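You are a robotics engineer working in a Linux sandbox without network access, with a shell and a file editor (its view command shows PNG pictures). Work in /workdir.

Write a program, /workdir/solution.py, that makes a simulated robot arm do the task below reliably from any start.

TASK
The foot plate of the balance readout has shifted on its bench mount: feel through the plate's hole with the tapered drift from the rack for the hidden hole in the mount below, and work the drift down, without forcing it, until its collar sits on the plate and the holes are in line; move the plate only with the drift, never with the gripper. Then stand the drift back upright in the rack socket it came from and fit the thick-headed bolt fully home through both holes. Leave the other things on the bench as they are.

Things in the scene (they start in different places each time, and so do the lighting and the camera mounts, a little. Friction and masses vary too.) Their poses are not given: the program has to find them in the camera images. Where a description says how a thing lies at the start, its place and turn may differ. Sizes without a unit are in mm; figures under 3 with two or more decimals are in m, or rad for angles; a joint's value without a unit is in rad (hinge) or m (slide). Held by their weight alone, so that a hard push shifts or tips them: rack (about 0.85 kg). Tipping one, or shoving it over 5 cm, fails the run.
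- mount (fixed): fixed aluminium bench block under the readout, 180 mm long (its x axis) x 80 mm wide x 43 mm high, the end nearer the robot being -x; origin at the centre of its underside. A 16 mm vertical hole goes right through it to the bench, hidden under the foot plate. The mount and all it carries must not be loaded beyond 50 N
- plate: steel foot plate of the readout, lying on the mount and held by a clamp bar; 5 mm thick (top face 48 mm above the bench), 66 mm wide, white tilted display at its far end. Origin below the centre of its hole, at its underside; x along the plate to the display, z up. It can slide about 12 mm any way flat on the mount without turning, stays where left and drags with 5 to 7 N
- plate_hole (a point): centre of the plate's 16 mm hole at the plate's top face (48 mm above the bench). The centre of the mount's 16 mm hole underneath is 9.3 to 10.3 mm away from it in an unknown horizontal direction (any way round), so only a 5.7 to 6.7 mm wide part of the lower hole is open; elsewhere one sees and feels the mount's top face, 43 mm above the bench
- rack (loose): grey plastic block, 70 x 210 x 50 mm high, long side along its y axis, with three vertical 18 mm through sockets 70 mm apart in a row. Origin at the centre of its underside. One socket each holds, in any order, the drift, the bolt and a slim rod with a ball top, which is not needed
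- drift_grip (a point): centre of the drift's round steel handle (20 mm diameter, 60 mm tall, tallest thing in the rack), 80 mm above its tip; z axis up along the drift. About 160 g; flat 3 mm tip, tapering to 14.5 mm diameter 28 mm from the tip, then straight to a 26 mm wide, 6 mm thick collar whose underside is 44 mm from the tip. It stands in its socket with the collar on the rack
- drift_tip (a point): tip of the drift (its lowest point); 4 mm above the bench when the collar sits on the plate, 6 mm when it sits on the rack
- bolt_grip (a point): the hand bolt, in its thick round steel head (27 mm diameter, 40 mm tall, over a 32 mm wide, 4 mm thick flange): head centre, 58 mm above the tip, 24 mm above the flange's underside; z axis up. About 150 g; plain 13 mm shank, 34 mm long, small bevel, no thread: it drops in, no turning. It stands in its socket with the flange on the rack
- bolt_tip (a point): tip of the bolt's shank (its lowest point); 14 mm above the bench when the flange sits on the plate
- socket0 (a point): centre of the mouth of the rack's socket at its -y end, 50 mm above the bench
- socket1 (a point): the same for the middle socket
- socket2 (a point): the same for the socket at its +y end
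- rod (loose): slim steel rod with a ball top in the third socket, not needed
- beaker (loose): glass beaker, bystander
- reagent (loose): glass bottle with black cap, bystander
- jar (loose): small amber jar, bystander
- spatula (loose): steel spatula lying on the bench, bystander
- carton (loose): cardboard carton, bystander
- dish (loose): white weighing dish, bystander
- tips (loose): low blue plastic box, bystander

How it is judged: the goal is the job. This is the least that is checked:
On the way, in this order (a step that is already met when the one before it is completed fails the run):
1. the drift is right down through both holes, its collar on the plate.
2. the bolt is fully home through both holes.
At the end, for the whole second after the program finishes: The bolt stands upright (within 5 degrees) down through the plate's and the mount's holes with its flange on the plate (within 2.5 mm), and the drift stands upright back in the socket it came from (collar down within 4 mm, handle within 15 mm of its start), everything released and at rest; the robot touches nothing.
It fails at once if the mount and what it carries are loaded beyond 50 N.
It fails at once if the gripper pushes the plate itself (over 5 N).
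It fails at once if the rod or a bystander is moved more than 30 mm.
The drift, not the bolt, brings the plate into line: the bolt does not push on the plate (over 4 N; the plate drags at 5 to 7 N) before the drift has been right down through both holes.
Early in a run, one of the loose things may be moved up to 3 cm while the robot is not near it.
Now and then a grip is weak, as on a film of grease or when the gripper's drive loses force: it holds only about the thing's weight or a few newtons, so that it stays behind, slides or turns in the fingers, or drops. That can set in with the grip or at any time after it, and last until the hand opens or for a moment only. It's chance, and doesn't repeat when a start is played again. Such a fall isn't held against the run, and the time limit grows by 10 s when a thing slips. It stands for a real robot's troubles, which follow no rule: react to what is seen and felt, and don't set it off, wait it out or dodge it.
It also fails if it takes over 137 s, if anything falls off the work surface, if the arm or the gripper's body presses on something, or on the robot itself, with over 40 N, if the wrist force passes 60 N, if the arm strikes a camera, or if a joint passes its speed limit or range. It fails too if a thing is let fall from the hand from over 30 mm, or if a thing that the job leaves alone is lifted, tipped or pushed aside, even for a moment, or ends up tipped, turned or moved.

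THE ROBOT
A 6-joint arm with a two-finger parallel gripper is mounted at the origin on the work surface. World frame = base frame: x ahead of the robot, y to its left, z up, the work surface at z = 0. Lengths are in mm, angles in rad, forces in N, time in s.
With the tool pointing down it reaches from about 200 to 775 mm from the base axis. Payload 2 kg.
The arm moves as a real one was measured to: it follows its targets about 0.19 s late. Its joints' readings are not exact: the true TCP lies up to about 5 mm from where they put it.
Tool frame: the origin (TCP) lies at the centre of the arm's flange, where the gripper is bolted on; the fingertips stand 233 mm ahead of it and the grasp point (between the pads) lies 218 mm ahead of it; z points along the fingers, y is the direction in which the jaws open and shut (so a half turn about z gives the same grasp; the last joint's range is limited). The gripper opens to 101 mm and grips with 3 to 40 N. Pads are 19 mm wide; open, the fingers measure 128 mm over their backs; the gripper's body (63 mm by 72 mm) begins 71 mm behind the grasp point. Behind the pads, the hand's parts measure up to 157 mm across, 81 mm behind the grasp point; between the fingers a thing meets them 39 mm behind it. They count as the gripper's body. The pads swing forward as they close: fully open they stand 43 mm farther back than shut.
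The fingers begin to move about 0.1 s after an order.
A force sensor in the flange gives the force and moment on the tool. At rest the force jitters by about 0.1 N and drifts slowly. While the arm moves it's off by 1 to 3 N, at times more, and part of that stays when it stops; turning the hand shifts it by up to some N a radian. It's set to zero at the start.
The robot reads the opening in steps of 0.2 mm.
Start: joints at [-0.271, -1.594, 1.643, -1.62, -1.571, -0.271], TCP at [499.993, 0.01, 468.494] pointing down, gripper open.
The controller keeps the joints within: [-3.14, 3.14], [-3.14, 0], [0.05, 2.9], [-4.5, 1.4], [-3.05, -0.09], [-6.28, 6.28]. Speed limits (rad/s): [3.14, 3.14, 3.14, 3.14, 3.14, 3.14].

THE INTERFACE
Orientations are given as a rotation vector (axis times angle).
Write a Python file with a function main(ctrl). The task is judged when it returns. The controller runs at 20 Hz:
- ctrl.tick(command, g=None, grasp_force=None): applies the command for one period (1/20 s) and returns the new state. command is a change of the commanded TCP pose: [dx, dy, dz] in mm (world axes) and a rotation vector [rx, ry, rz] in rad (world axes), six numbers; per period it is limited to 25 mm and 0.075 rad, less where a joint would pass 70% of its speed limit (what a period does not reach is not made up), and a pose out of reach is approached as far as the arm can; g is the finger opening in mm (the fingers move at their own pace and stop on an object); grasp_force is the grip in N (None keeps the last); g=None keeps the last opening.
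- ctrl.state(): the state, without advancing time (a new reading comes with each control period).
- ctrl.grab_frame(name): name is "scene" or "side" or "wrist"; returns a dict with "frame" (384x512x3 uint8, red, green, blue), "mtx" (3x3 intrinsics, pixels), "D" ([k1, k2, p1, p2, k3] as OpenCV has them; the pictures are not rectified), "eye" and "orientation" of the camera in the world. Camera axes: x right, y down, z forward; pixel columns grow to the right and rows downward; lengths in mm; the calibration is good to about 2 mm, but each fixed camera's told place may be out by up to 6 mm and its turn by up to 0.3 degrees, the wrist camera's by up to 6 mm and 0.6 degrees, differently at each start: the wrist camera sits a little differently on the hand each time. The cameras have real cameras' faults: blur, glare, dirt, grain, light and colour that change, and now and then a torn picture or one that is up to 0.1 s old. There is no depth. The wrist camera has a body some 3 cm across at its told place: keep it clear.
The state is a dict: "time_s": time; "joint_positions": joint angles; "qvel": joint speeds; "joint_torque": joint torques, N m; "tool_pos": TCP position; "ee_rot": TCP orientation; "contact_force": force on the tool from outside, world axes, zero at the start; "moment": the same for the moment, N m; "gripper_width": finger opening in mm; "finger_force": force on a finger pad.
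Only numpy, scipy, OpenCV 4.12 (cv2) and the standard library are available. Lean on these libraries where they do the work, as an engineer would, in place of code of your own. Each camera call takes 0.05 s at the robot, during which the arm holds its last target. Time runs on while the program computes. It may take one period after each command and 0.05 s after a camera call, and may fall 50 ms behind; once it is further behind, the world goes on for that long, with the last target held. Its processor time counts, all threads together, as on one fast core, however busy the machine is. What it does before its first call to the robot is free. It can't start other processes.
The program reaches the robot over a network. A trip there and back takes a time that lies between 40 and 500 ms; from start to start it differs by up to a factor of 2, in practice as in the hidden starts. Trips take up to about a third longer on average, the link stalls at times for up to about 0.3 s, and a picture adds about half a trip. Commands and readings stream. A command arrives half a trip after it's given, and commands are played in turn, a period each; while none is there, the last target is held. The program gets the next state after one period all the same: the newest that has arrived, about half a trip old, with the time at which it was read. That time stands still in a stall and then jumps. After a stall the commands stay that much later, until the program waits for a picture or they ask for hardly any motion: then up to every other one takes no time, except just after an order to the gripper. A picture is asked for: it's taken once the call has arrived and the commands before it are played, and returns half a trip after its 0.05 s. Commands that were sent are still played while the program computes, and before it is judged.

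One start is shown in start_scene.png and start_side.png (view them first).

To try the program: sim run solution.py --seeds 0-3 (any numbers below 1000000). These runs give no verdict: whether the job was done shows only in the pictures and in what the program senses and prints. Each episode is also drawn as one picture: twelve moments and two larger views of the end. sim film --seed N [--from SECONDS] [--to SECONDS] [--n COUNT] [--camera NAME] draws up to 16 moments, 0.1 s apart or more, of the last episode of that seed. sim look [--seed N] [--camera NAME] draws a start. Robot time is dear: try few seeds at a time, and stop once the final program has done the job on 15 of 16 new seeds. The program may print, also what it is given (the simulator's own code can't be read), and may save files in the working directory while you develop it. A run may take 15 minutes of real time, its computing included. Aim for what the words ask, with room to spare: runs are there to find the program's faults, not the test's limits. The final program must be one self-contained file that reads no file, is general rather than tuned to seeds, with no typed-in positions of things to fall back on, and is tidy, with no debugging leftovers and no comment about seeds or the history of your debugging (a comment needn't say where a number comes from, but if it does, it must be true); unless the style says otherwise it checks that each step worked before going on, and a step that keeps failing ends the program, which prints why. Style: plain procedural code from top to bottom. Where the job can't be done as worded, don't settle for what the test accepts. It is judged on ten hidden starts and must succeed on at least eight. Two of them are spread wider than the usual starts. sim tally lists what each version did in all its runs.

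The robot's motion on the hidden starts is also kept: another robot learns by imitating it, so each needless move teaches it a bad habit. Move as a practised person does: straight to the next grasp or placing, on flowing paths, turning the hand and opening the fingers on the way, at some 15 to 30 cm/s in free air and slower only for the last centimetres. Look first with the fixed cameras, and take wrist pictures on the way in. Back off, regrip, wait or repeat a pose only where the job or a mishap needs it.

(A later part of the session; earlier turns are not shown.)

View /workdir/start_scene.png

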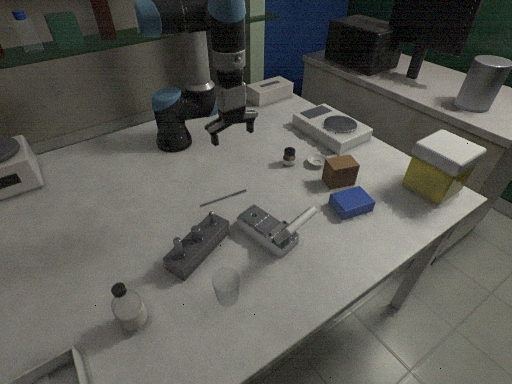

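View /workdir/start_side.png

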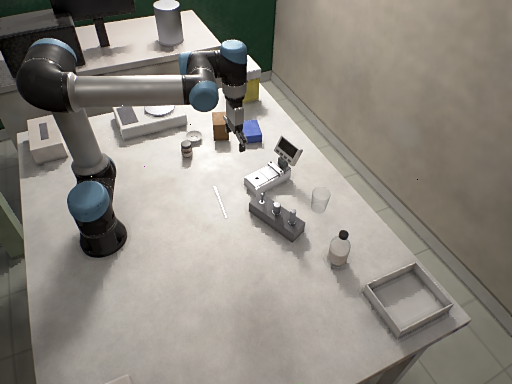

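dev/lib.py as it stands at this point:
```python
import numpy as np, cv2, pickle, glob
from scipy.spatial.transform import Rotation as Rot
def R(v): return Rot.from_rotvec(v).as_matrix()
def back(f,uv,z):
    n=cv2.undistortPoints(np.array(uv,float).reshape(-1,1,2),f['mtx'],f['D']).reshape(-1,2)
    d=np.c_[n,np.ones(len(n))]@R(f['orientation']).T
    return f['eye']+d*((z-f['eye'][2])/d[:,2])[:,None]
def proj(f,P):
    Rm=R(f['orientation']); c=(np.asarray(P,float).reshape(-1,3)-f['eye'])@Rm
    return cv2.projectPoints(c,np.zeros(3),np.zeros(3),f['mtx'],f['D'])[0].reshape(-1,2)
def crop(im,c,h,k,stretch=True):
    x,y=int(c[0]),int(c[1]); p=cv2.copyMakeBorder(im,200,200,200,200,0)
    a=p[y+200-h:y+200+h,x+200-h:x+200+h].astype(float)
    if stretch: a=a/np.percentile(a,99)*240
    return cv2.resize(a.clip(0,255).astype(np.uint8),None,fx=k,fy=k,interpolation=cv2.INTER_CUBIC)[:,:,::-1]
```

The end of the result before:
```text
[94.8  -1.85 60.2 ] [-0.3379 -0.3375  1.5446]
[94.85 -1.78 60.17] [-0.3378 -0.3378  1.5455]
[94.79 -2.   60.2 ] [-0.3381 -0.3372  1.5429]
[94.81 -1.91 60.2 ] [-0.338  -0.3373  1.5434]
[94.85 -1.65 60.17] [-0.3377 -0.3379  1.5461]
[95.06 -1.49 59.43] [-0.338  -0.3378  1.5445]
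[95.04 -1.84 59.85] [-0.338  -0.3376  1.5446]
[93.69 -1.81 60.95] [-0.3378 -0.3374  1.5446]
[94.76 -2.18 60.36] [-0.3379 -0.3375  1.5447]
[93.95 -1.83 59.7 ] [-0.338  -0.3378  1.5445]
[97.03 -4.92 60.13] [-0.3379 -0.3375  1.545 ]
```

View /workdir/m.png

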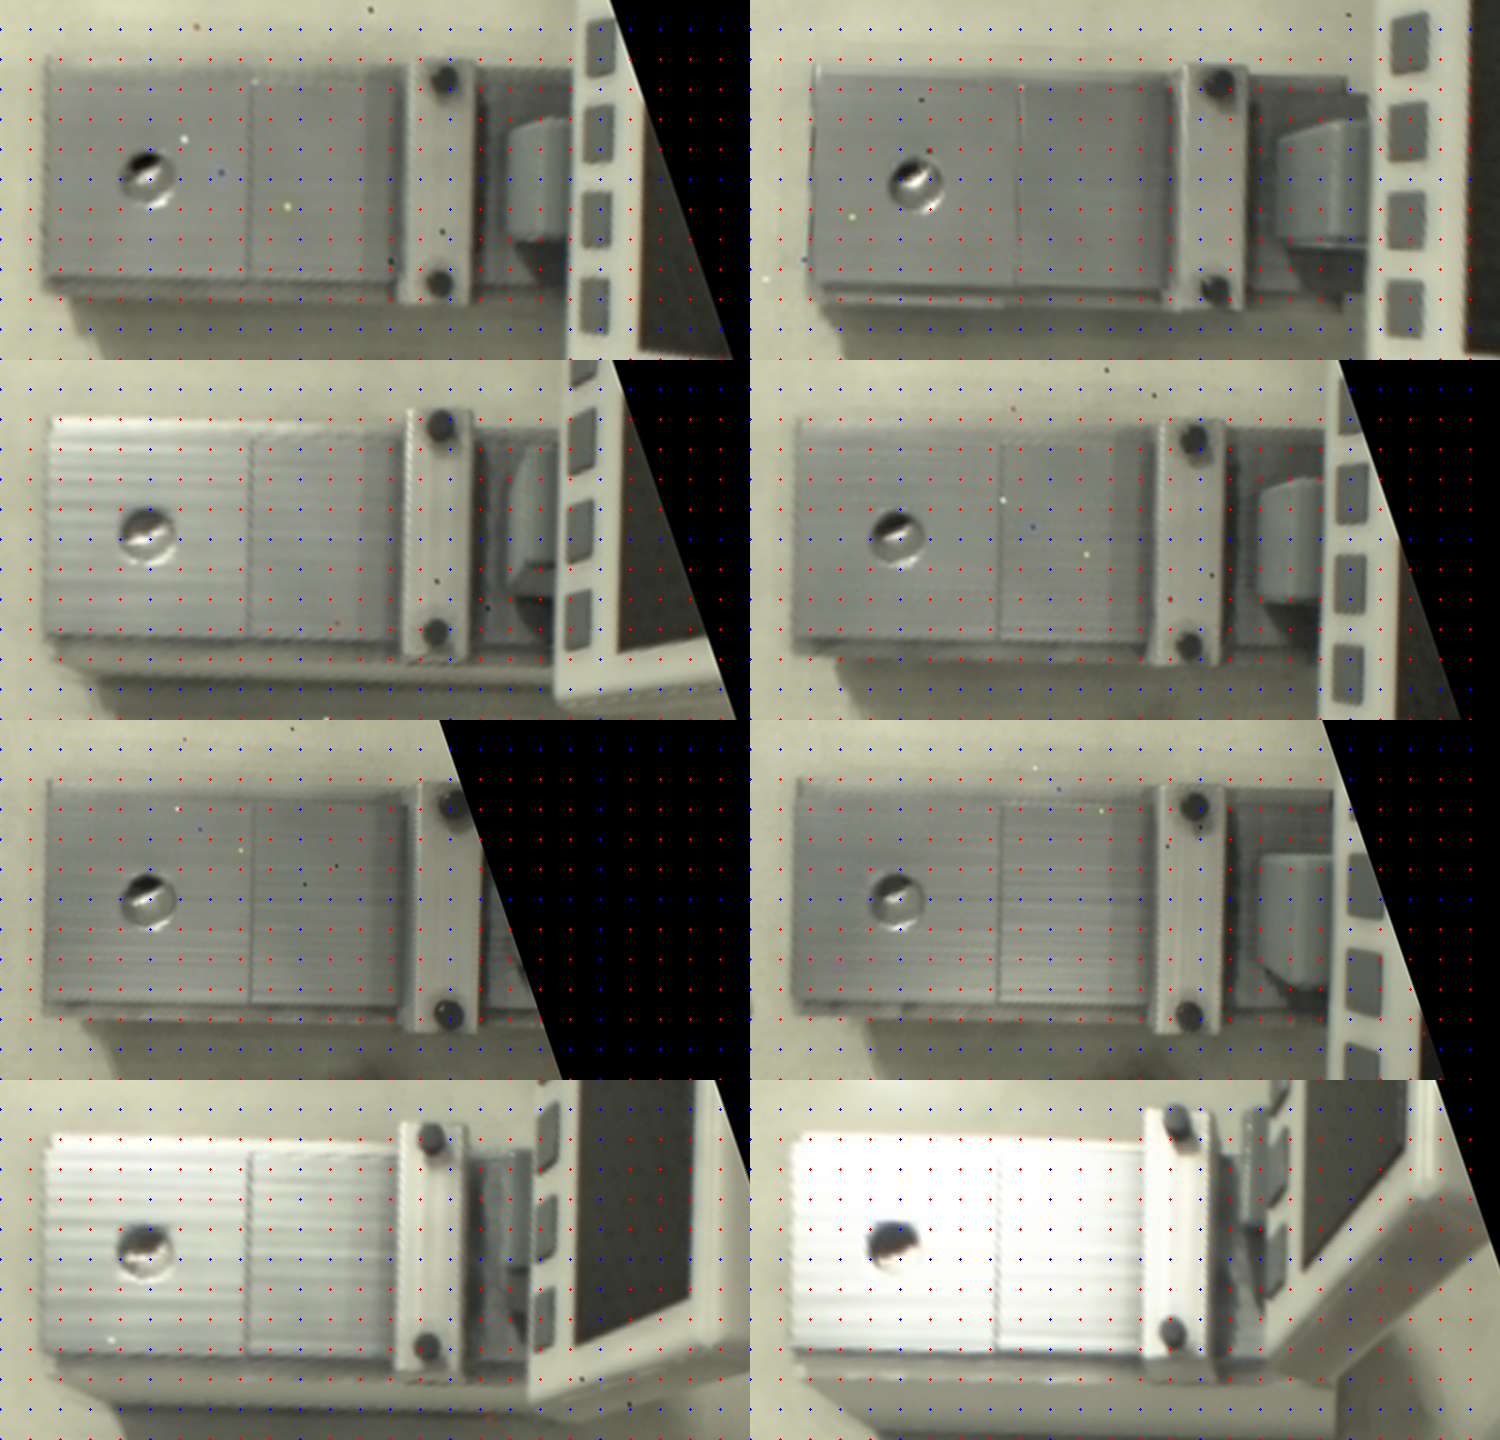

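```bash
cd /workdir; cat > dev/geo2.py <<'E'
import sys;sys.path.insert(0,'dev')
from lib import *
from scipy.optimize import least_squares
o,log=pickle.load(open('data/p2.pkl','rb'))
F=[a['wrist'] for a in o]
def tri(obs):
    r=least_squares(lambda p:np.concatenate([proj(F[i],p)[0]-uv for i,uv in obs]),[700,0,100.])
    d=r.x[:2]-[572,32]; a=-0.335
    print(np.round([np.cos(a)*d[0]+np.sin(a)*d[1],-np.sin(a)*d[0]+np.cos(a)*d[1],r.x[2]],1),r.fun.round(1))
tri([(1,(441,136)),(9,(220,70)),(3,(128,110))])
tri([(1,(367,130)),(9,(217,132)),(3,(193,133))])
tri([(9,(28,10)),(3,(88,194))])
tri([(1,(342,55)),(9,(149,128)),(3,(183,181)),(4,(242,57))])
for c,s in log[150:260]: print(np.round(c,1),round(s['time_s'],2),s['tool_pos'].round(2),s['contact_force'].round(2))
E
python3 dev/geo2.py
```

```text
[176.1 -60.8 158.2] [-0.4 -1.6 -3.5  1.7  0.3 -6.2]
[126.1 -60.5 103.5] [-1.4  0.1 -0.5  0.6 -1.8 -1.2]
[168.9  53.  163.3] [-1.4  0.1  2.  -3.2]
[97.  27.5 66.4] [-0.1  2.  -0.5 -0.2  3.   1.1 -1.4 -2.4]
[ 5.223e+02 -2.300e+00  4.012e+02 -1.000e-01] 11.03 [546.84 -26.82 413.43] [ 3.32 -2.94  0.26]
[521.5  -1.5 400.8  -0. ] 11.09 [544.2  -24.16 412.09] [ 2.87 -2.82 -0.41]
[520.9  -0.9 400.5  -0. ] 11.14 [542.15 -22.11 411.08] [ 1.46 -1.58  0.3 ]
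[ 5.205e+02 -5.000e-01  4.002e+02 -0.000e+00] 11.19 [540.08 -20.03 410.04] [ 1.49 -0.64 -0.84]
[ 5.202e+02 -2.000e-01  4.001e+02 -0.000e+00] 11.24 [538.   -17.95 409.  ] [ 1.69 -0.96 -0.51]
[ 5.201e+02 -1.000e-01  4.000e+02 -0.000e+00] 11.3 [535.61 -15.55 407.8 ] [ 1.22 -1.26  0.23]
[520.  -0. 400.  -0.] 11.35 [533.63 -13.56 406.83] [ 0.8  -0.28 -0.06]
[520.   0. 400.   0.] 11.4 [531.72 -11.65 405.87] [ 1.6  -0.98 -0.71]
[520.   0. 400.   0.] 11.45 [529.91  -9.86 404.98] [ 1.26 -0.89 -1.25]
[520.   0. 400.   0.] 11.5 [528.23  -8.19 404.13] [ 0.77 -0.31 -1.47]
[520.   0. 400.   0.] 11.52 [527.71  -7.67 403.87] [ 0.87 -0.42 -0.73]
[520.   0. 400.   0.] 11.57 [526.22  -6.18 403.13] [ 0.49  0.16 -0.81]
[520.   0. 400.   0.] 11.62 [524.9   -4.86 402.48] [-0.14 -0.34  0.08]
[520.   0. 400.   0.] 11.68 [523.41  -3.38 401.73] [ 0.59 -0.6   0.48]
[5.199e+02 2.000e-01 3.995e+02 0.000e+00] 12.46 [520.  -0. 400.] [-0.17  0.24 -0.59]
[519.1   1.4 396.9   0. ] 12.51 [520.   0. 400.] [ 0.08  0.32 -0.53]
[517.4   4.1 391.    0. ] 12.56 [520.  -0. 400.] [-0.04  0.15 -0.5 ]
[514.9   8.2 382.    0. ] 12.61 [5.2001e+02 1.0000e-02 4.0000e+02] [ 0.05  0.08 -0.44]
[511.7  13.3 370.9   0. ] 12.65 [520.     0.   400.01] [ 0.12  0.2  -0.38]
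[508.3  18.7 359.1   0. ] 12.7 [520.   0. 400.] [ 0.16  0.29 -0.53]
[505.1  23.8 348.    0. ] 12.75 [520.   0. 400.] [-0.09  0.13 -0.36]
[502.6  27.9 339.    0. ] 12.76 [520.     0.   400.02] [ 0.07  0.11 -0.35]
[500.9  30.6 333.1   0. ] 12.78 [520.   0. 400.] [-0.13  0.19 -0.5 ]
[500.1  31.8 330.5   0. ] 12.82 [5.2e+02 1.0e-02 4.0e+02] [ 0.11  0.25 -0.5 ]
[500.  32. 330.   0.] 12.89 [520.   0. 400.] [-0.    0.14 -0.41]
[500.  32. 330.   0.] 12.94 [5.1999e+02 2.0000e-02 3.9996e+02] [ 0.07  0.08 -0.4 ]
[500.  32. 330.   0.] 13.07 [519.54   0.75 398.37] [0.9  0.24 0.58]
[500.  32. 330.   0.] 13.1 [519.12   1.45 396.86] [0.32 0.48 0.2 ]
[500.  32. 330.   0.] 13.13 [518.5    2.51 394.58] [-0.19 -0.57  1.26]
[500.  32. 330.   0.] 13.18 [517.1    4.87 389.38] [-0.06 -0.02  1.44]
[500.  32. 330.   0.] 13.25 [514.39   9.47 379.23] [-0.44 -0.02 -0.08]
[499.9  32.  329.8   0. ] 15.51 [500.    32.01 330.  ] [-0.29  0.11 -0.18]
[499.1  32.  328.7   0. ] 15.56 [500.    32.01 330.01] [-0.36  0.01  0.  ]
[497.4  32.  326.1   0. ] 15.61 [500.    32.   330.01] [-0.44  0.11 -0.16]
[494.9  32.  322.3   0. ] 15.62 [500.    32.   330.01] [-0.16  0.11  0.05]
[491.7  32.  317.5   0. ] 15.67 [500.    32.01 330.01] [-0.28  0.18 -0.17]
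[488.3  32.  312.5   0. ] 15.72 [500.    32.   330.01] [-0.12  0.25 -0.11]
[485.1  32.  307.7   0. ] 15.82 [500.    32.   330.01] [-0.28  0.11  0.05]
[482.6  32.  303.9   0. ] 15.87 [500.  32. 330.] [-0.28  0.32 -0.06]
[480.9  32.  301.3   0. ] 15.92 [500.    32.   330.01] [-0.3   0.07 -0.11]
[480.1  32.  300.2   0. ] 15.97 [500.    32.   329.99] [-0.11  0.27 -0.11]
[480.  32. 300.   0.] 16.02 [499.93  31.98 329.9 ] [-0.18  0.2  -0.03]
[480.  32. 300.   0.] 16.07 [499.68  31.94 329.51] [ 0.16  0.04 -0.02]
[480.  32. 300.   0.] 16.07 [499.68  31.94 329.51] [ 0.16  0.04 -0.02]
[480.  32. 300.   0.] 16.12 [499.01  31.98 328.53] [-0.03  0.4   0.39]
[480.  32. 300.   0.] 16.17 [497.85  31.98 326.77] [0.16 0.12 0.1 ]
[480.  32. 300.   0.] 16.26 [494.14  31.98 321.14] [-0.29 -0.05  0.26]
[480.  32. 300.   0.] 16.3 [491.98  31.97 317.85] [-0.1  -0.57 -0.39]
[480.4  32.  300.3   0. ] 17.06 [480.01  32.   300.01] [-0.17  0.49 -0.38]
[482.7  32.  301.8   0. ] 17.09 [480.01  32.   300.01] [-0.21  0.3  -0.31]
[487.7  32.  305.2   0. ] 17.14 [480.01  32.   300.01] [-0.15  0.51 -0.43]
[495.4  32.  310.3   0. ] 17.19 [480.    32.   300.01] [-0.19  0.31 -0.37]
[504.9  32.  316.6   0. ] 17.22 [480.    32.   300.01] [-0.16  0.33 -0.58]
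[515.1  32.  323.4   0. ] 17.27 [480.    32.01 300.01] [-0.19  0.44 -0.61]
[524.6  32.  329.7   0. ] 17.32 [480.    31.99 300.  ] [-0.04  0.23 -0.53]
[532.3  32.  334.8   0. ] 17.41 [480.    32.01 300.  ] [ 0.01  0.38 -0.61]
[537.3  32.  338.2   0. ] 17.47 [480.    32.   300.01] [-0.17  0.11 -0.41]
[539.6  32.  339.7   0. ] 17.52 [480.    32.01 300.01] [-0.3   0.35 -0.43]
[540.  32. 340.   0.] 17.55 [480.02  32.01 300.02] [-0.15  0.41 -0.7 ]
[540.  32. 340.   0.] 17.58 [480.11  32.04 300.08] [-0.59  0.42 -0.85]
[540.  32. 340.   0.] 17.63 [480.7   32.05 300.45] [-0.97  0.67 -1.67]
[540.  32. 340.   0.] 17.72 [484.44  32.03 302.87] [-2.25  1.46 -1.02]
[540.  32. 340.   0.] 17.77 [489.03  32.01 305.95] [-1.94  0.4  -1.59]
[540.  32. 340.   0.] 17.82 [495.4   31.97 310.22] [-1.14  0.17 -0.75]
[540.  32. 340.   0.] 17.87 [503.09  31.92 315.35] [-0.43  0.46 -0.95]
[540.   31.9 340.1   0. ] 18.57 [539.95  32.   339.97] [-0.43 -0.58 -0.02]
[540.1  31.  340.4   0. ] 18.62 [539.97  32.   339.99] [-0.57 -0.62 -0.14]
[540.4  29.  341.2   0. ] 18.67 [539.99  32.   339.99] [-0.61 -0.53 -0.36]
[540.9  25.4 342.7   0. ] 18.69 [539.99  32.   340.  ] [-0.54 -0.56 -0.36]
[541.6  20.  344.9   0. ] 18.73 [539.99  32.   340.01] [-0.38 -0.28 -0.2 ]
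[542.6  12.9 347.7   0. ] 18.78 [540.    32.01 339.99] [-0.5  -0.35 -0.29]
[543.8   4.2 351.3   0. ] 18.81 [540.  32. 340.] [-0.37 -0.51 -0.19]
[545.1  -6.  355.4   0. ] 18.86 [540.    32.01 340.  ] [-0.45 -0.38 -0.26]
[546.7 -17.3 360.    0. ] 18.91 [540.  32. 340.] [-0.34 -0.55 -0.36]
[548.3 -29.5 364.9   0. ] 19.03 [540.    32.   340.01] [-0.45 -0.63 -0.49]
[550. -42. 370.   0.] 19.06 [540.    32.01 340.  ] [-0.56 -0.63 -0.18]
[551.7 -54.5 375.1   0. ] 19.11 [540.01  31.99 340.  ] [-0.35 -0.66 -0.22]
[553.3 -66.7 380.    0. ] 19.14 [540.01  31.92 340.03] [-0.61 -0.56 -0.48]
[554.9 -78.  384.6   0. ] 19.18 [540.03  31.77 340.09] [-0.84 -0.3  -0.29]
[556.2 -88.2 388.7   0. ] 19.23 [540.1   31.22 340.29] [-0.74  0.66 -0.14]
[557.4 -96.9 392.3   0. ] 19.32 [540.47  28.53 341.4 ] [-1.07  0.39 -0.89]
[ 558.4 -104.   395.1    0. ] 19.37 [540.92  25.39 342.66] [-1.16  0.31 -1.71]
[ 559.1 -109.4  397.3    0. ] 19.41 [541.45  21.69 344.17] [-0.29  1.13 -0.98]
[ 559.6 -113.   398.8    0. ] 19.46 [542.29  15.88 346.52] [-0.7   1.5  -0.26]
[ 559.9 -115.   399.6    0. ] 19.53 [543.98   4.42 351.19] [-0.14  1.1  -0.21]
[ 560.  -115.9  399.9    0. ] 19.58 [545.34  -4.88 354.96] [ 0.4   1.39 -0.99]
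[ 560. -116.  400.    0.] 19.63 [546.86 -15.27 359.19] [-1.05  1.87 -0.28]
[ 560. -116.  400.    0.] 19.68 [548.47 -26.45 363.73] [-0.59  0.83 -0.82]
[ 560. -116.  400.    0.] 19.72 [549.57 -34.19 366.88] [-1.16  0.33 -0.53]
[ 560. -116.  400.    0.] 19.72 [549.57 -34.19 366.88] [-1.16  0.33 -0.53]
[ 560. -116.  400.    0.] 19.77 [551.22 -45.96 371.65] [-0.31  0.05 -0.14]
[ 560. -116.  400.    0.] 19.82 [552.81 -57.58 376.37] [-1.03 -0.65  0.12]
[ 560. -116.  400.    0.] 19.92 [555.63 -78.97 385.04] [-0.23 -0.98  0.27]
[ 560.3 -116.   399.8    0. ] 20.73 [ 560.   -115.99  400.  ] [ 0.28  0.16 -0.59]
[ 561.9 -116.   398.7    0. ] 20.76 [ 560.   -115.99  400.01] [ 0.56 -0.1  -0.6 ]
[ 565.4 -116.   396.1    0. ] 20.81 [ 560.   -115.99  400.  ] [ 0.15 -0.04 -0.7 ]
[ 570.8 -116.   392.3    0. ] 20.88 [ 560.   -116.    400.01] [ 0.34 -0.21 -0.5 ]
[ 577.4 -116.   387.5    0. ] 20.93 [ 560. -116.  400.] [ 0.23  0.05 -0.63]
[ 584.6 -116.   382.5    0. ] 20.98 [ 560.   -115.99  400.01] [ 0.23 -0.17 -0.41]
[ 591.2 -116.   377.7    0. ] 21.03 [ 560.   -116.    400.01] [ 0.34 -0.01 -0.59]
[ 596.6 -116.   373.9    0. ] 21.08 [ 560.   -116.    400.01] [ 0.24 -0.15 -0.67]
[ 600.1 -116.   371.3    0. ] 21.12 [ 560.   -115.99  400.01] [ 0.15 -0.11 -0.62]
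[ 601.7 -116.   370.2    0. ] 21.18 [ 560.02 -116.    400.  ] [ 0.04 -0.04 -0.45]
[ 602. -116.  370.    0.] 21.2 [ 560.06 -115.97  399.97] [ 0.06  0.11 -0.29]
[ 602. -116.  370.    0.] 21.23 [ 560.24 -115.93  399.88] [ 0.39 -0.07 -0.21]
[ 602. -116.  370.    0.] 21.28 [ 560.69 -115.97  399.56] [ 0.03  0.83 -0.27]
[ 602. -116.  370.    0.] 21.34 [ 561.22 -115.99  399.15] [-0.53  0.41  0.11]
[ 602. -116.  370.    0.] 21.39 [ 562.25 -115.99  398.5 ] [-0.96  0.32  0.49]
[ 602. -116.  370.    0.] 21.47 [ 566.   -116.01  395.95] [-1.48 -0.09 -0.3 ]
[ 602. -116.  370.    0.] 21.52 [ 570.13 -116.03  393.11] [-1.15  0.2  -0.29]
```

```bash
cd /workdir; cat > dev/ortho.py <<'E'
import sys;sys.path.insert(0,'dev')
from lib import *
fs=sorted(glob.glob('data/st_*.pkl'))
xs=np.arange(300,850,2.5); ys=np.arange(-500,400,2.5)
X,Y=np.meshgrid(xs,ys,indexing='ij')
rows=[]
for fn in fs[int(sys.argv[1]):int(sys.argv[1])+7]:
    d=pickle.load(open(fn,'rb')); r=[]
    for n in ['scene','side','wrist']:
        f=d[n]; uv=proj(f,np.c_[X.ravel(),Y.ravel(),np.full(X.size,48)]).reshape(*X.shape,2).astype(np.float32)
        im=cv2.remap(f['frame'],uv[...,0],uv[...,1],cv2.INTER_LINEAR)[::-1,::-1,::-1].astype(float)
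        r.append((im/np.median(im)*160).clip(0,255))
    r.append(np.mean(r,0))
    rows.append(np.hstack(r))
cv2.imwrite('m.png',np.vstack(rows).astype(np.uint8))
E
python3 dev/ortho.py 0
```

View /workdir/m.png

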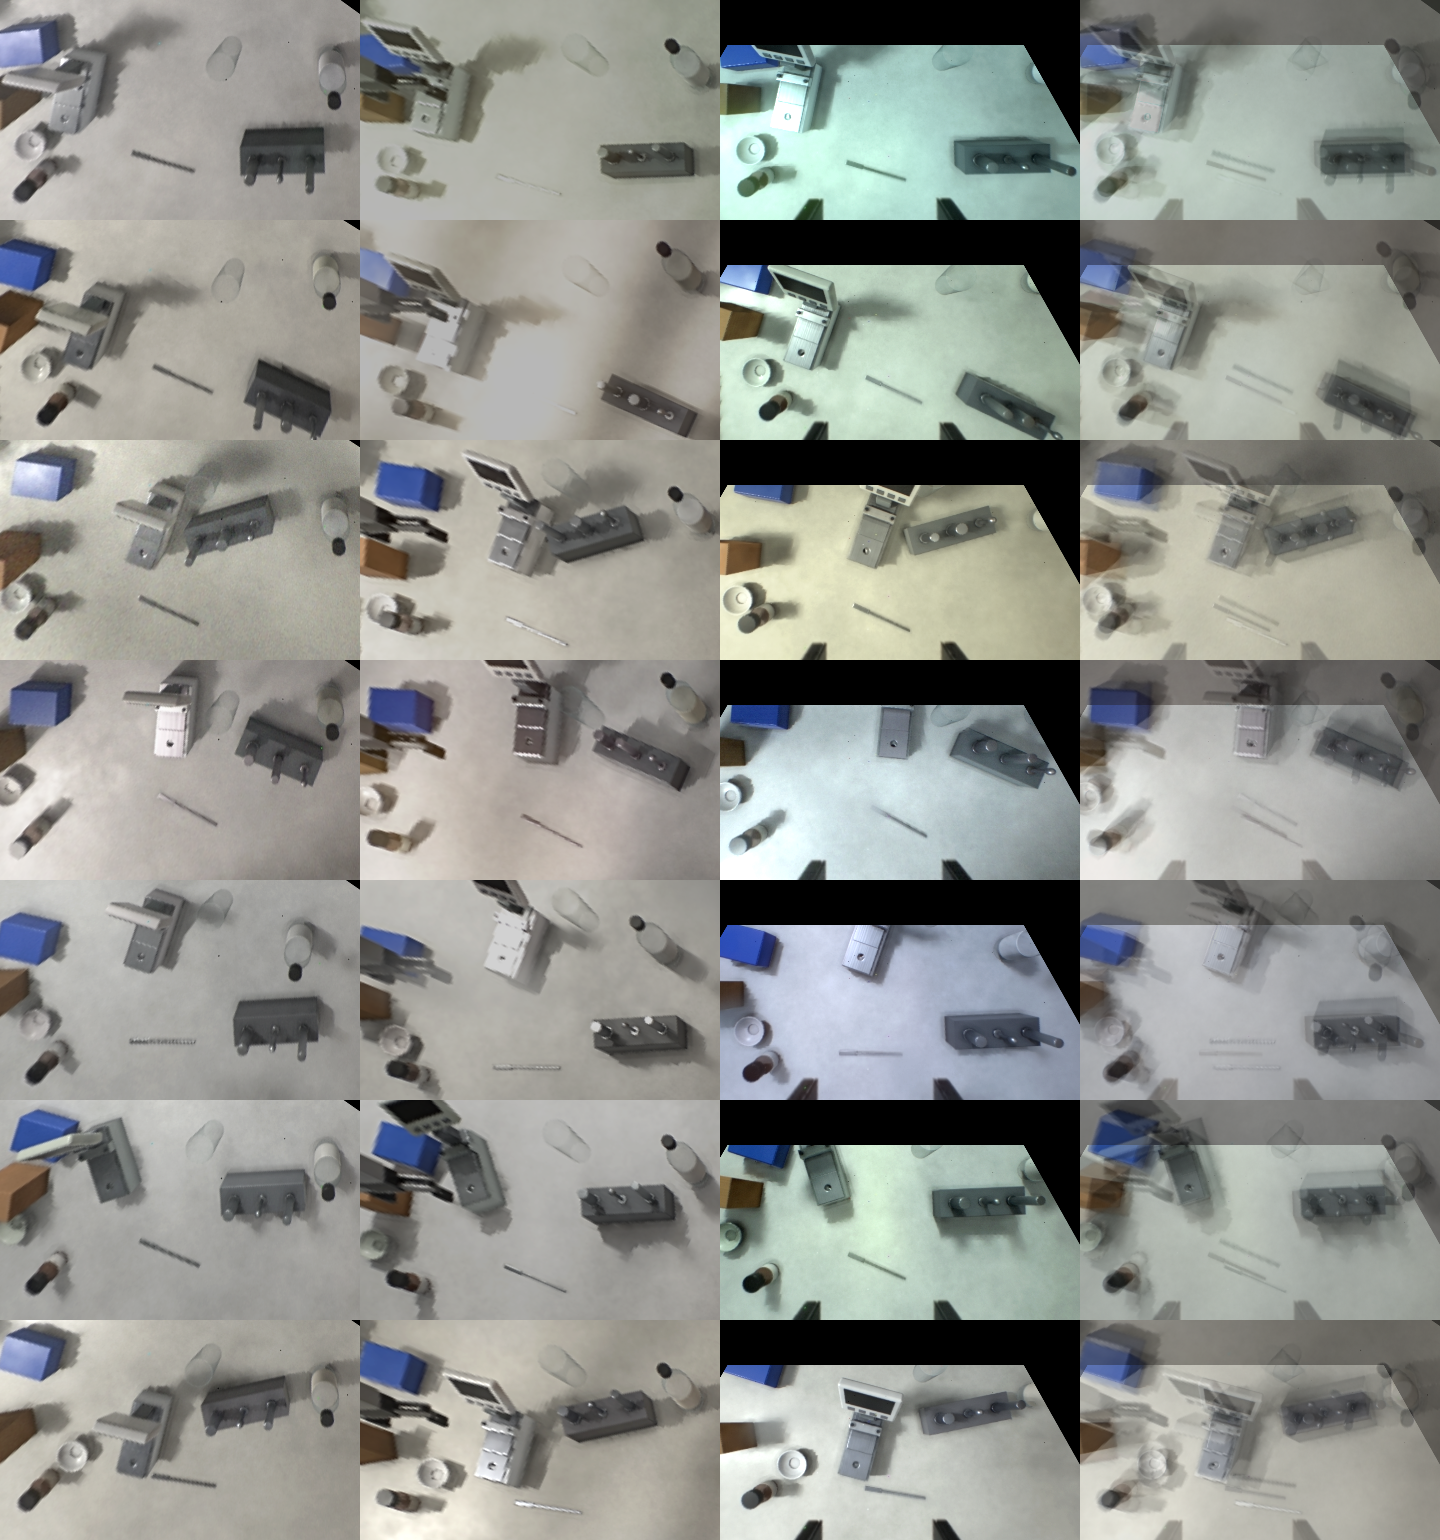

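```bash
cd /workdir; cat > dev/vis.py <<'E'
import itertools
import cv2
import numpy as np
from scipy.optimize import least_squares
from scipy.spatial.transform import Rotation

PLATE_TOP, RACK_TOP = 48.0, 50.0
# each tool as a stack of cylinders: (radius, bottom, top), heights above the face it stands on
SHAPES = {"drift": [(13, 0, 6), (10, 6, 66)],
          "bolt": [(16, 0, 4), (13.5, 4, 44)],
          "rod": [(12, 0, 4), (4, 4, 38), (7.5, 44, 46)]}
UP = np.array([0.0, 0.0, 1.0])

def rot(v):
    return Rotation.from_rotvec(v).as_matrix()

def turn(a):
    return np.array([[np.cos(a), -np.sin(a), 0], [np.sin(a), np.cos(a), 0], [0, 0, 1]])

def make_view(shot):
    grey = cv2.cvtColor(shot["frame"], cv2.COLOR_RGB2GRAY)
    median = cv2.medianBlur(grey, 3)
    ring = np.ones((3, 3), np.uint8); ring[1, 1] = 0
    speck = (grey > cv2.dilate(grey, ring) + 25.0) | (grey < cv2.erode(grey, ring) - 25.0)
    grey = np.where(speck, median, grey).astype(np.float32)
    grey = cv2.GaussianBlur(grey / np.median(grey[:200]), (0, 0), 0.6)
    return {"img": grey, "K": shot["mtx"], "D": shot["D"], "eye": np.array(shot["eye"]), "R": rot(shot["orientation"])}

def project(view, pts):
    c = (np.reshape(pts, (-1, 3)) - view["eye"]) @ view["R"]
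    x, y = c[:, 0] / c[:, 2], c[:, 1] / c[:, 2]
    k1, k2, p1, p2, k3 = view["D"]
    r2 = np.minimum(x * x + y * y, 1.2)
    k = 1 + r2 * (k1 + r2 * (k2 + r2 * k3))
    xd = x * k + 2 * p1 * x * y + p2 * (r2 + 2 * x * x)
    yd = y * k + 2 * p2 * x * y + p1 * (r2 + 2 * y * y)
    return np.c_[xd, yd] * np.diag(view["K"])[:2] + view["K"][:2, 2]

def sample(view, uv):
    uv = uv.astype(np.float32)
    return cv2.remap(view["img"], uv[..., 0], uv[..., 1], cv2.INTER_CUBIC, borderMode=cv2.BORDER_REPLICATE)

def in_picture(uv, margin=3):
    return (uv[..., 0] > margin) & (uv[..., 0] < 511 - margin) & (uv[..., 1] > margin) & (uv[..., 1] < 383 - margin)

def line(a, b, step=4.0, sign=0):
    """Edge samples: rows of point, tangent, sign (+1: darker on the left seen from above, 0: either way)."""
    a, b = np.array(a, float), np.array(b, float)
    length = np.linalg.norm(b - a)
    n = max(2, int(length / step))
    return np.c_[a + np.outer((np.arange(n) + 0.5) / n, b - a), np.tile((b - a) / length, (n, 1)), np.full(n, sign)]

def arc(centre, radius, start=0.0, span=2 * np.pi, n=32):
    t = start + span * (np.arange(n) + 0.5) / n
    c, s, o = np.cos(t), np.sin(t), np.zeros(n)
    return np.c_[np.c_[c, s, o] * radius + centre, -s, c, o, o]

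def place(edges, pose):
    r = turn(pose[3]) if len(pose) > 3 else np.eye(3)
    return np.c_[edges[:, :3] @ r.T + pose[:3], edges[:, 3:6] @ r.T, edges[:, 6]]

def edge_profiles(view, edges, reach):
    uv = project(view, edges[:, :3])
    t = project(view, edges[:, :3] + edges[:, 3:6]) - uv
    t /= np.linalg.norm(t, axis=1, keepdims=True) + 1e-9
    normal = np.c_[-t[:, 1], t[:, 0]]
    steps = np.arange(-reach - 1.0, reach + 1.01, 0.5)
    across = uv[:, None] + steps[None, :, None] * normal[:, None]
    level = sum(sample(view, across + k * t[:, None]) for k in (-1, 0, 1)) / 3
    slope = (level[:, 2:] - level[:, :-2]) / (level.mean(1, keepdims=True) + 0.15)
    slope = np.where(edges[:, 6:] == 0, np.abs(slope), np.maximum(slope * edges[:, 6:], 0))
    return uv, normal, steps[1:-1], slope * in_picture(uv)[:, None]

def match_edges(view, edges, reach):
    uv, normal, steps, slope = edge_profiles(view, edges, reach)
    mid = slope[:, 1:-1]
    peak = (mid >= slope[:, :-2]) & (mid > slope[:, 2:])
    merit = peak * mid / (mid + 0.08) * np.exp(-0.5 * (steps[1:-1] / (0.7 * reach)) ** 2)
    k, i = merit.argmax(1) + 1, np.arange(len(uv))
    a, b, c = slope[i, k - 1], slope[i, k], slope[i, k + 1]
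    shift = steps[k] + 0.25 * np.clip((a - c) / np.minimum(a - 2 * b + c, -1e-9), -1, 1)
    return uv + shift[:, None] * normal, normal, b / (b + 0.04) * (merit.max(1) > 0), shift

def edge_score(view, edges):
    if not len(edges): return 0.0
    _, _, weight, shift = match_edges(view, edges, 1.5)
    return float(np.mean(weight * np.exp(-0.5 * (shift / 0.8) ** 2)))

def fit(scenes, guess, spread, reaches):
    """scenes(x) lists (view, edges) for parameters x. Returns the x that lays the edges on the pictures."""
    x = guess = np.array(guess, float)
    for reach in reaches:
        found = [match_edges(v, e, reach) for v, e in scenes(x)]
        def misfit(p):
            r = np.concatenate([((project(v, e[:, :3]) - f[0]) * f[1]).sum(1) for (v, e), f in zip(scenes(p), found)])
            scale = 0.25 * reach
            weight = np.concatenate([f[2] for f in found])
            return np.r_[weight * np.sign(r) * scale * np.sqrt(np.log1p((r / scale) ** 2)), (p - guess) / spread]
        x = least_squares(misfit, x, x_scale=spread, method="lm", max_nfev=8 * (len(x) + 1), diff_step=1e-6).x
    return x

def hidden(pts, eye, posts):
    """Which points lie behind an upright cylinder (x, y, radius, bottom, top)."""
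    out = np.zeros(len(pts), bool)
    ray = eye - pts
    for x, y, radius, bottom, top in posts:
        lo, hi = np.maximum((bottom - pts[:, 2]) / ray[:, 2], 0), (top - pts[:, 2]) / ray[:, 2]
        d = np.array([x, y]) - pts[:, :2]
        t = np.clip((d * ray[:, :2]).sum(1) / ((ray[:, :2] ** 2).sum(1) + 1e-9), lo, np.maximum(lo, hi))
        out |= (hi > 0) & (np.linalg.norm(d - t[:, None] * ray[:, :2], axis=1) < radius)
    return out

def socket(rack, k):
    return rack[:3] + turn(rack[3]) @ [0, 70.0 * (k - 1), 0]

def rack_edges(rack, eye):
    """The rack's edges that the eye sees, about the centre of its top face."""
    e = turn(rack[3]).T @ (eye - rack[:3])
    top = np.array([[35, -105, 0], [35, 105, 0], [-35, 105, 0], [-35, -105, 0]], float)
    edges = []
    for a, b in zip(top, np.roll(top, -1, 0)):
        if np.cross(b - a, UP) @ (e - a) > 0:
            edges += [line(a, b), line(a - RACK_TOP * UP, b - RACK_TOP * UP, 10, 1)]
        else:
            edges.append(line(a, b, 3, 1))
    edges = np.vstack(edges)
    return edges[~hidden(edges[:, :3], e, [(0, y, 15, 0, 66) for y in (-70, 0, 70)])]

def tool_edges(name, foot, eye):
    """The outline of an upright tool that the eye sees, about its foot."""
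    e = eye - foot
    facing = np.arctan2(e[1], e[0])
    edges = []
    for radius, bottom, top in SHAPES[name]:
        edges.append(arc(top * UP, radius, n=int(2.5 * radius) + 4))
        if top - bottom > 10 and np.hypot(*e[:2]) > 2 * radius:
            half = np.arccos(radius / np.hypot(*e[:2]))
            for a in (facing - half, facing + half):
                p = radius * np.array([np.cos(a), np.sin(a), 0])
                edges.append(line(p + bottom * UP, p + top * UP, 4))
    edges = np.vstack(edges)
    return edges[~hidden(edges[:, :3], e, [(0, 0, r - 0.3, b, t) for r, b, t in SHAPES[name]])]

PLATE_EDGES = np.vstack([line((-33.3, -30, 0), (-33.3, 30, 0), 2.5), line((-30, -33, 0), (70, -33, 0), 3),
                         line((-30, 33, 0), (70, 33, 0), 3), arc(np.zeros(3), 9.0, n=40)])

def top_view(view, xs, ys, z):
    gx, gy = np.meshgrid(xs, ys)
    uv = project(view, np.c_[gx.ravel(), gy.ravel(), np.full(gx.size, z)]).reshape(*gx.shape, 2)
    return np.log(np.maximum(sample(view, uv), 0) + 0.1), in_picture(uv)

def stencil(points, cell, half):
    k = np.zeros((2 * half + 1, 2 * half + 1), np.float32)
    i = np.round(points[:, :2] / cell).astype(int) + half
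    np.add.at(k, (i[:, 1], i[:, 0]), 1.0 / len(points))
    return k

def peaks(score, xs, ys, yaws, z, count):
    best, which = score.max(0), score.argmax(0)
    rows, cols = np.nonzero(best == cv2.dilate(best, np.ones((9, 9), np.uint8)))
    order = np.argsort(-best[rows, cols])[:count]
    return [(np.array([xs[c], ys[r], z, yaws[which[r, c]]]), best[r, c]) for r, c in zip(rows[order], cols[order])]

def search_rack(views):
    cell = 4.0
    xs, ys = np.arange(150, 900, cell), np.arange(-700, 700, cell)
    dark = np.ones((len(ys), len(xs)), np.float32)
    for view in views:
        img, seen = top_view(view, xs, ys, RACK_TOP - 5)
        small = cv2.resize(np.where(seen, img, 0.1).astype(np.float32), None, fx=0.25, fy=0.25, interpolation=cv2.INTER_AREA)
        bench = cv2.morphologyEx(cv2.medianBlur(small, 5), cv2.MORPH_CLOSE, np.ones((11, 11), np.uint8))
        d = np.clip((cv2.resize(bench, img.shape[::-1]) - img) / 0.45, 0, 1)
        dark = np.minimum(dark, np.where(seen, d, 1.0 if view.get("wrist") else 0.0)).astype(np.float32)
    gx, gy = np.meshgrid(np.arange(-51, 52, 2.0), np.arange(-121, 122, 2.0))
    grid = np.c_[gx.ravel(), gy.ravel(), np.zeros(gx.size)]
    out = np.maximum(np.abs(grid[:, 0]) - 35, np.abs(grid[:, 1]) - 105)
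    yaws = np.radians(np.arange(-90, 90, 4))
    score = np.array([cv2.filter2D(dark, -1, stencil(grid[out < 0] @ turn(a).T, cell, 34) - stencil(grid[out > 4] @ turn(a).T, cell, 34)) for a in yaws])
    return peaks(score, xs, ys, yaws, RACK_TOP, 3)

def search_plate(views):
    cell = 2.5
    xs, ys = np.arange(250, 850, cell), np.arange(-500, 500, cell)
    slopes, spot = [], 0
    for view in views:
        img, seen = top_view(view, xs, ys, PLATE_TOP)
        weight = (2.0 if view.get("wrist") else 1.0) / 4
        seen = cv2.erode(seen.astype(np.uint8), np.ones((3, 3), np.uint8))
        gx, gy = cv2.Sobel(img, -1, 1, 0) / 8, cv2.Sobel(img, -1, 0, 1) / 8
        size = np.hypot(gx, gy) + 1e-6
        busy = size / (size + 0.04) * seen * weight
        slopes.append(busy * ((gx + 1j * gy) / size) ** 2)
        r = np.hypot(*np.mgrid[-12:13, -12:13]) * cell
        core, ring = (r < 10), (r > 15) & (r < 28)
        spot = spot + cv2.filter2D(busy, -1, core / core.sum() - ring / ring.sum())
    field = sum(slopes)
    yaws = np.radians(np.arange(-88, 90, 4))
    sides = np.vstack([line((-30, y, 0), (75, y, 0), 1) for y in (-36, -33, 33, 36)])[:, :3]
    ends = np.vstack([line((x, -30, 0), (x, 30, 0), 1) for x in (-36, -33.5, -33.5, 33.5)])[:, :3]
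    score = []
    for a in yaws:
        along = np.real(field * np.exp(-2j * a)).astype(np.float32)
        k = stencil(ends @ turn(a).T, cell, 34) - stencil(sides @ turn(a).T, cell, 34)
        score.append(cv2.filter2D(along, -1, k) + 2 * spot)
    return peaks(np.array(score, np.float32), xs, ys, yaws, PLATE_TOP, 3)

def fit_rack(view, rack, spread, reaches):
    edges = rack_edges(rack, view["eye"])
    rack = fit(lambda p: [(view, place(edges, p))], rack, np.array(spread), reaches)
    return rack, edge_score(view, place(edges, rack))

def tool_evidence(view, rack):
    return np.array([[edge_score(view, place(tool_edges(n, socket(rack, k), view["eye"]), socket(rack, k))) for k in range(3)] for n in SHAPES])
E
cat > dev/t1.py <<'E'
import sys,time;sys.path.insert(0,'dev')
from lib import *
from vis import *
np.set_printoptions(precision=2,suppress=True,linewidth=200)
def draw(v,E,c,h=60,k=3):
    im=crop(cv2.cvtColor((v['img']*100).clip(0,255).astype(np.uint8),cv2.COLOR_GRAY2RGB),c,h,k).copy()
    for u in project(v,E[:,:3]):
        q=(u-[int(c[0])-h,int(c[1])-h]+0.5)*k-0.5; cv2.circle(im,(int(round(q[0])),int(round(q[1]))),0,(0,0,255),-1)
    return im
if __name__=='__main__':
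  ims=[]
  for fn in sorted(glob.glob('data/st_*.pkl')):
    d=pickle.load(open(fn,'rb')); t=time.process_time()
    V=[make_view(d[n]) for n in ['scene','side','wrist']]; V[2]['wrist']=True
    r=search_rack(V); t1=time.process_time(); p=search_plate(V); t2=time.process_time()
    ev=0; sc=[]; rs=[]
    for v in V:
        rk,s=fit_rack(v,r[0][0],[8,8,1,.05],[4,2.5,1.5]); ev=ev+tool_evidence(v,rk); sc.append(s); rs.append(rk)
    pm=sorted([(sum(ev[i,q[i]] for i in range(3)),q) for q in itertools.permutations(range(3))])[::-1]
    print(fn[8:15],rs[2],np.array([a[1] for a in r]),np.array(sc),p[0][0],np.array([a[1] for a in p]),pm[0][1],round(pm[0][0]-pm[1][0],2),np.array([t1-t,t2-t1,time.process_time()-t2]))
    v=V[1];rk=rs[1]
    E=np.vstack([place(rack_edges(rk,v['eye']),rk)]+[place(tool_edges(n,socket(rk,k),v['eye']),socket(rk,k)) for n,k in zip(SHAPES,pm[0][1])])
    pl=fit(lambda q:[(V[2],place(PLATE_EDGES,q))],p[0][0],np.array([5,5,1,.05]),[3,2,1.5])
    ims.append(np.hstack([draw(v,E,project(v,rk[:3])[0],40,3),draw(V[2],place(PLATE_EDGES,pl),project(V[2],pl[:3])[0],40,3)]))
  cv2.imwrite('m.png',np.vstack([np.hstack(ims[i*4:i*4+4]) for i in range(5)]))
E
python3 dev/t1.py
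```

View /workdir/m.png

```text
1123759 [ 451.97 -316.62   50.66    0.03] [0.88 0.49 0.42] [0.82 0.73 0.6 ] [557.5  232.5   48.    -0.21] [1.7  1.07 1.02] (0, 2, 1) 1.32 [0.19 0.23 0.06]
1126169 [ 380.19 -327.03   50.37   -0.38] [0.79 0.56 0.54] [0.77 0.84 0.37] [515.   197.5   48.    -0.35] [1.65 1.05 1.  ] (2, 1, 0) 0.74 [0.17 0.21 0.08]
1131432 [ 622.21 -178.91   51.      0.27] [0.68 0.55 0.49] [0.68 0.7  0.71] [570.    37.5   48.    -0.35] [1.89 1.12 0.97] (2, 1, 0) 0.63 [0.17 0.21 0.06]
1133375 [ 608.3  -292.55   50.46   -0.41] [0.74 0.56 0.52] [0.75 0.77 0.46] [637.5  -30.    48.    -0.14] [1.73 1.03 1.  ] (1, 2, 0) 0.77 [0.17 0.21 0.08]
1133393 [ 466.58 -292.82   50.62    0.05] [0.79 0.79 0.65] [0.66 0.72 0.61] [657.5   47.5   48.    -0.28] [2.15 1.14 1.02] (0, 2, 1) 1.07 [0.17 0.21 0.06]
1134634 [ 593.74 -255.96   50.89    0.04] [0.74 0.58 0.57] [0.63 0.73 0.7 ] [632.5  127.5   48.     0.28] [1.89 1.15 1.05] (0, 2, 1) 0.98 [0.18 0.22 0.07]
1134944 [ 615.19 -219.78   49.9     0.2 ] [0.78 0.57 0.49] [0.74 0.78 0.65] [487.5   62.5   48.    -0.28] [1.82 0.99 0.96] (0, 2, 1) 1.29 [0.18 0.23 0.05]
1137332 [218.14 672.75  49.89  -0.02] [0.76 0.73 0.71] [0.37 0.54 0.33] [492.5   77.5   48.    -0.21] [1.62 1.09 0.98] (1, 0, 2) 0.08 [0.18 0.23 0.07]
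1137872 [ 445.34 -405.16   49.97    0.07] [0.73 0.53 0.53] [0.7  0.57 0.66] [ 440.   -335.     48.     -1.47] [1.49 1.4  0.94] (0, 1, 2) 0.6 [0.18 0.22 0.05]
1138978 [ 509.9  -286.08   50.21    0.22] [0.7  0.49 0.49] [0.65 0.73 0.36] [467.5  155.    48.     0.14] [1.6  1.03 0.99] (2, 1, 0) 0.74 [0.19 0.23 0.07]
1143119 [ 442.69 -219.29   50.39   -0.41] [0.7  0.47 0.45] [0.76 0.67 0.55] [425.    57.5   48.    -0.35] [1.4  0.99 0.95] (0, 2, 1) 0.69 [0.19 0.22 0.06]
1144363 [ 556.23 -274.31   50.58   -0.03] [0.91 0.55 0.55] [0.73 0.65 0.56] [577.5  -40.    48.    -0.07] [1.98 1.16 1.03] (2, 0, 1) 0.8 [0.18 0.22 0.07]
1146633 [ 492.99 -319.86   49.47    0.28] [0.83 0.46 0.46] [0.7  0.7  0.64] [637.5   30.    48.    -0.28] [2.06 1.5  1.11] (1, 0, 2) 1.24 [0.18 0.22 0.06]
1149965 [ 548.22 -334.71   50.89    0.13] [0.82 0.52 0.51] [0.71 0.79 0.66] [560.    97.5   48.     0.07] [2.18 1.07 0.93] (0, 2, 1) 1.13 [0.18 0.22 0.07]
1150142 [ 486.65 -206.42   50.1     0.25] [0.72 0.57 0.49] [0.65 0.72 0.42] [610.    75.    48.    -0.28] [1.54 1.03 0.9 ] (1, 2, 0) 0.9 [0.18 0.22 0.06]
1150207 [ 605.77 -234.57   50.91    0.02] [0.7  0.63 0.54] [0.7  0.7  0.59] [490.   -22.5   48.     0.28] [1.84 0.98 0.88] (0, 2, 1) 1.24 [0.18 0.22 0.06]
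1155824 [354.34 478.87  49.99  -1.58] [0.62 0.53 0.48] [0.33 0.47 0.23] [582.5  122.5   48.    -0.14] [1.82 1.23 0.98] (0, 2, 1) 0.01 [0.18 0.22 0.09]
1156502 [ 526.41 -273.75   50.54    0.06] [0.73 0.64 0.51] [0.53 0.62 0.55] [562.5   47.5   48.    -0.21] [1.75 1.18 1.13] (1, 2, 0) 0.02 [0.18 0.21 0.06]
1159404 [ 600.58 -316.96   51.07   -0.02] [0.87 0.58 0.57] [0.81 0.8  0.74] [ 602.5  -240.     48.     -1.54] [1.36 1.35 1.01] (2, 0, 1) 0.94 [0.18 0.22 0.05]
1163422 [ 517.84 -260.67   50.05   -0.17] [0.77 0.62 0.59] [0.76 0.72 0.22] [522.5   80.    48.     0.14] [1.83 1.01 0.92] (0, 2, 1) 0.68 [0.17 0.21 0.08]
```

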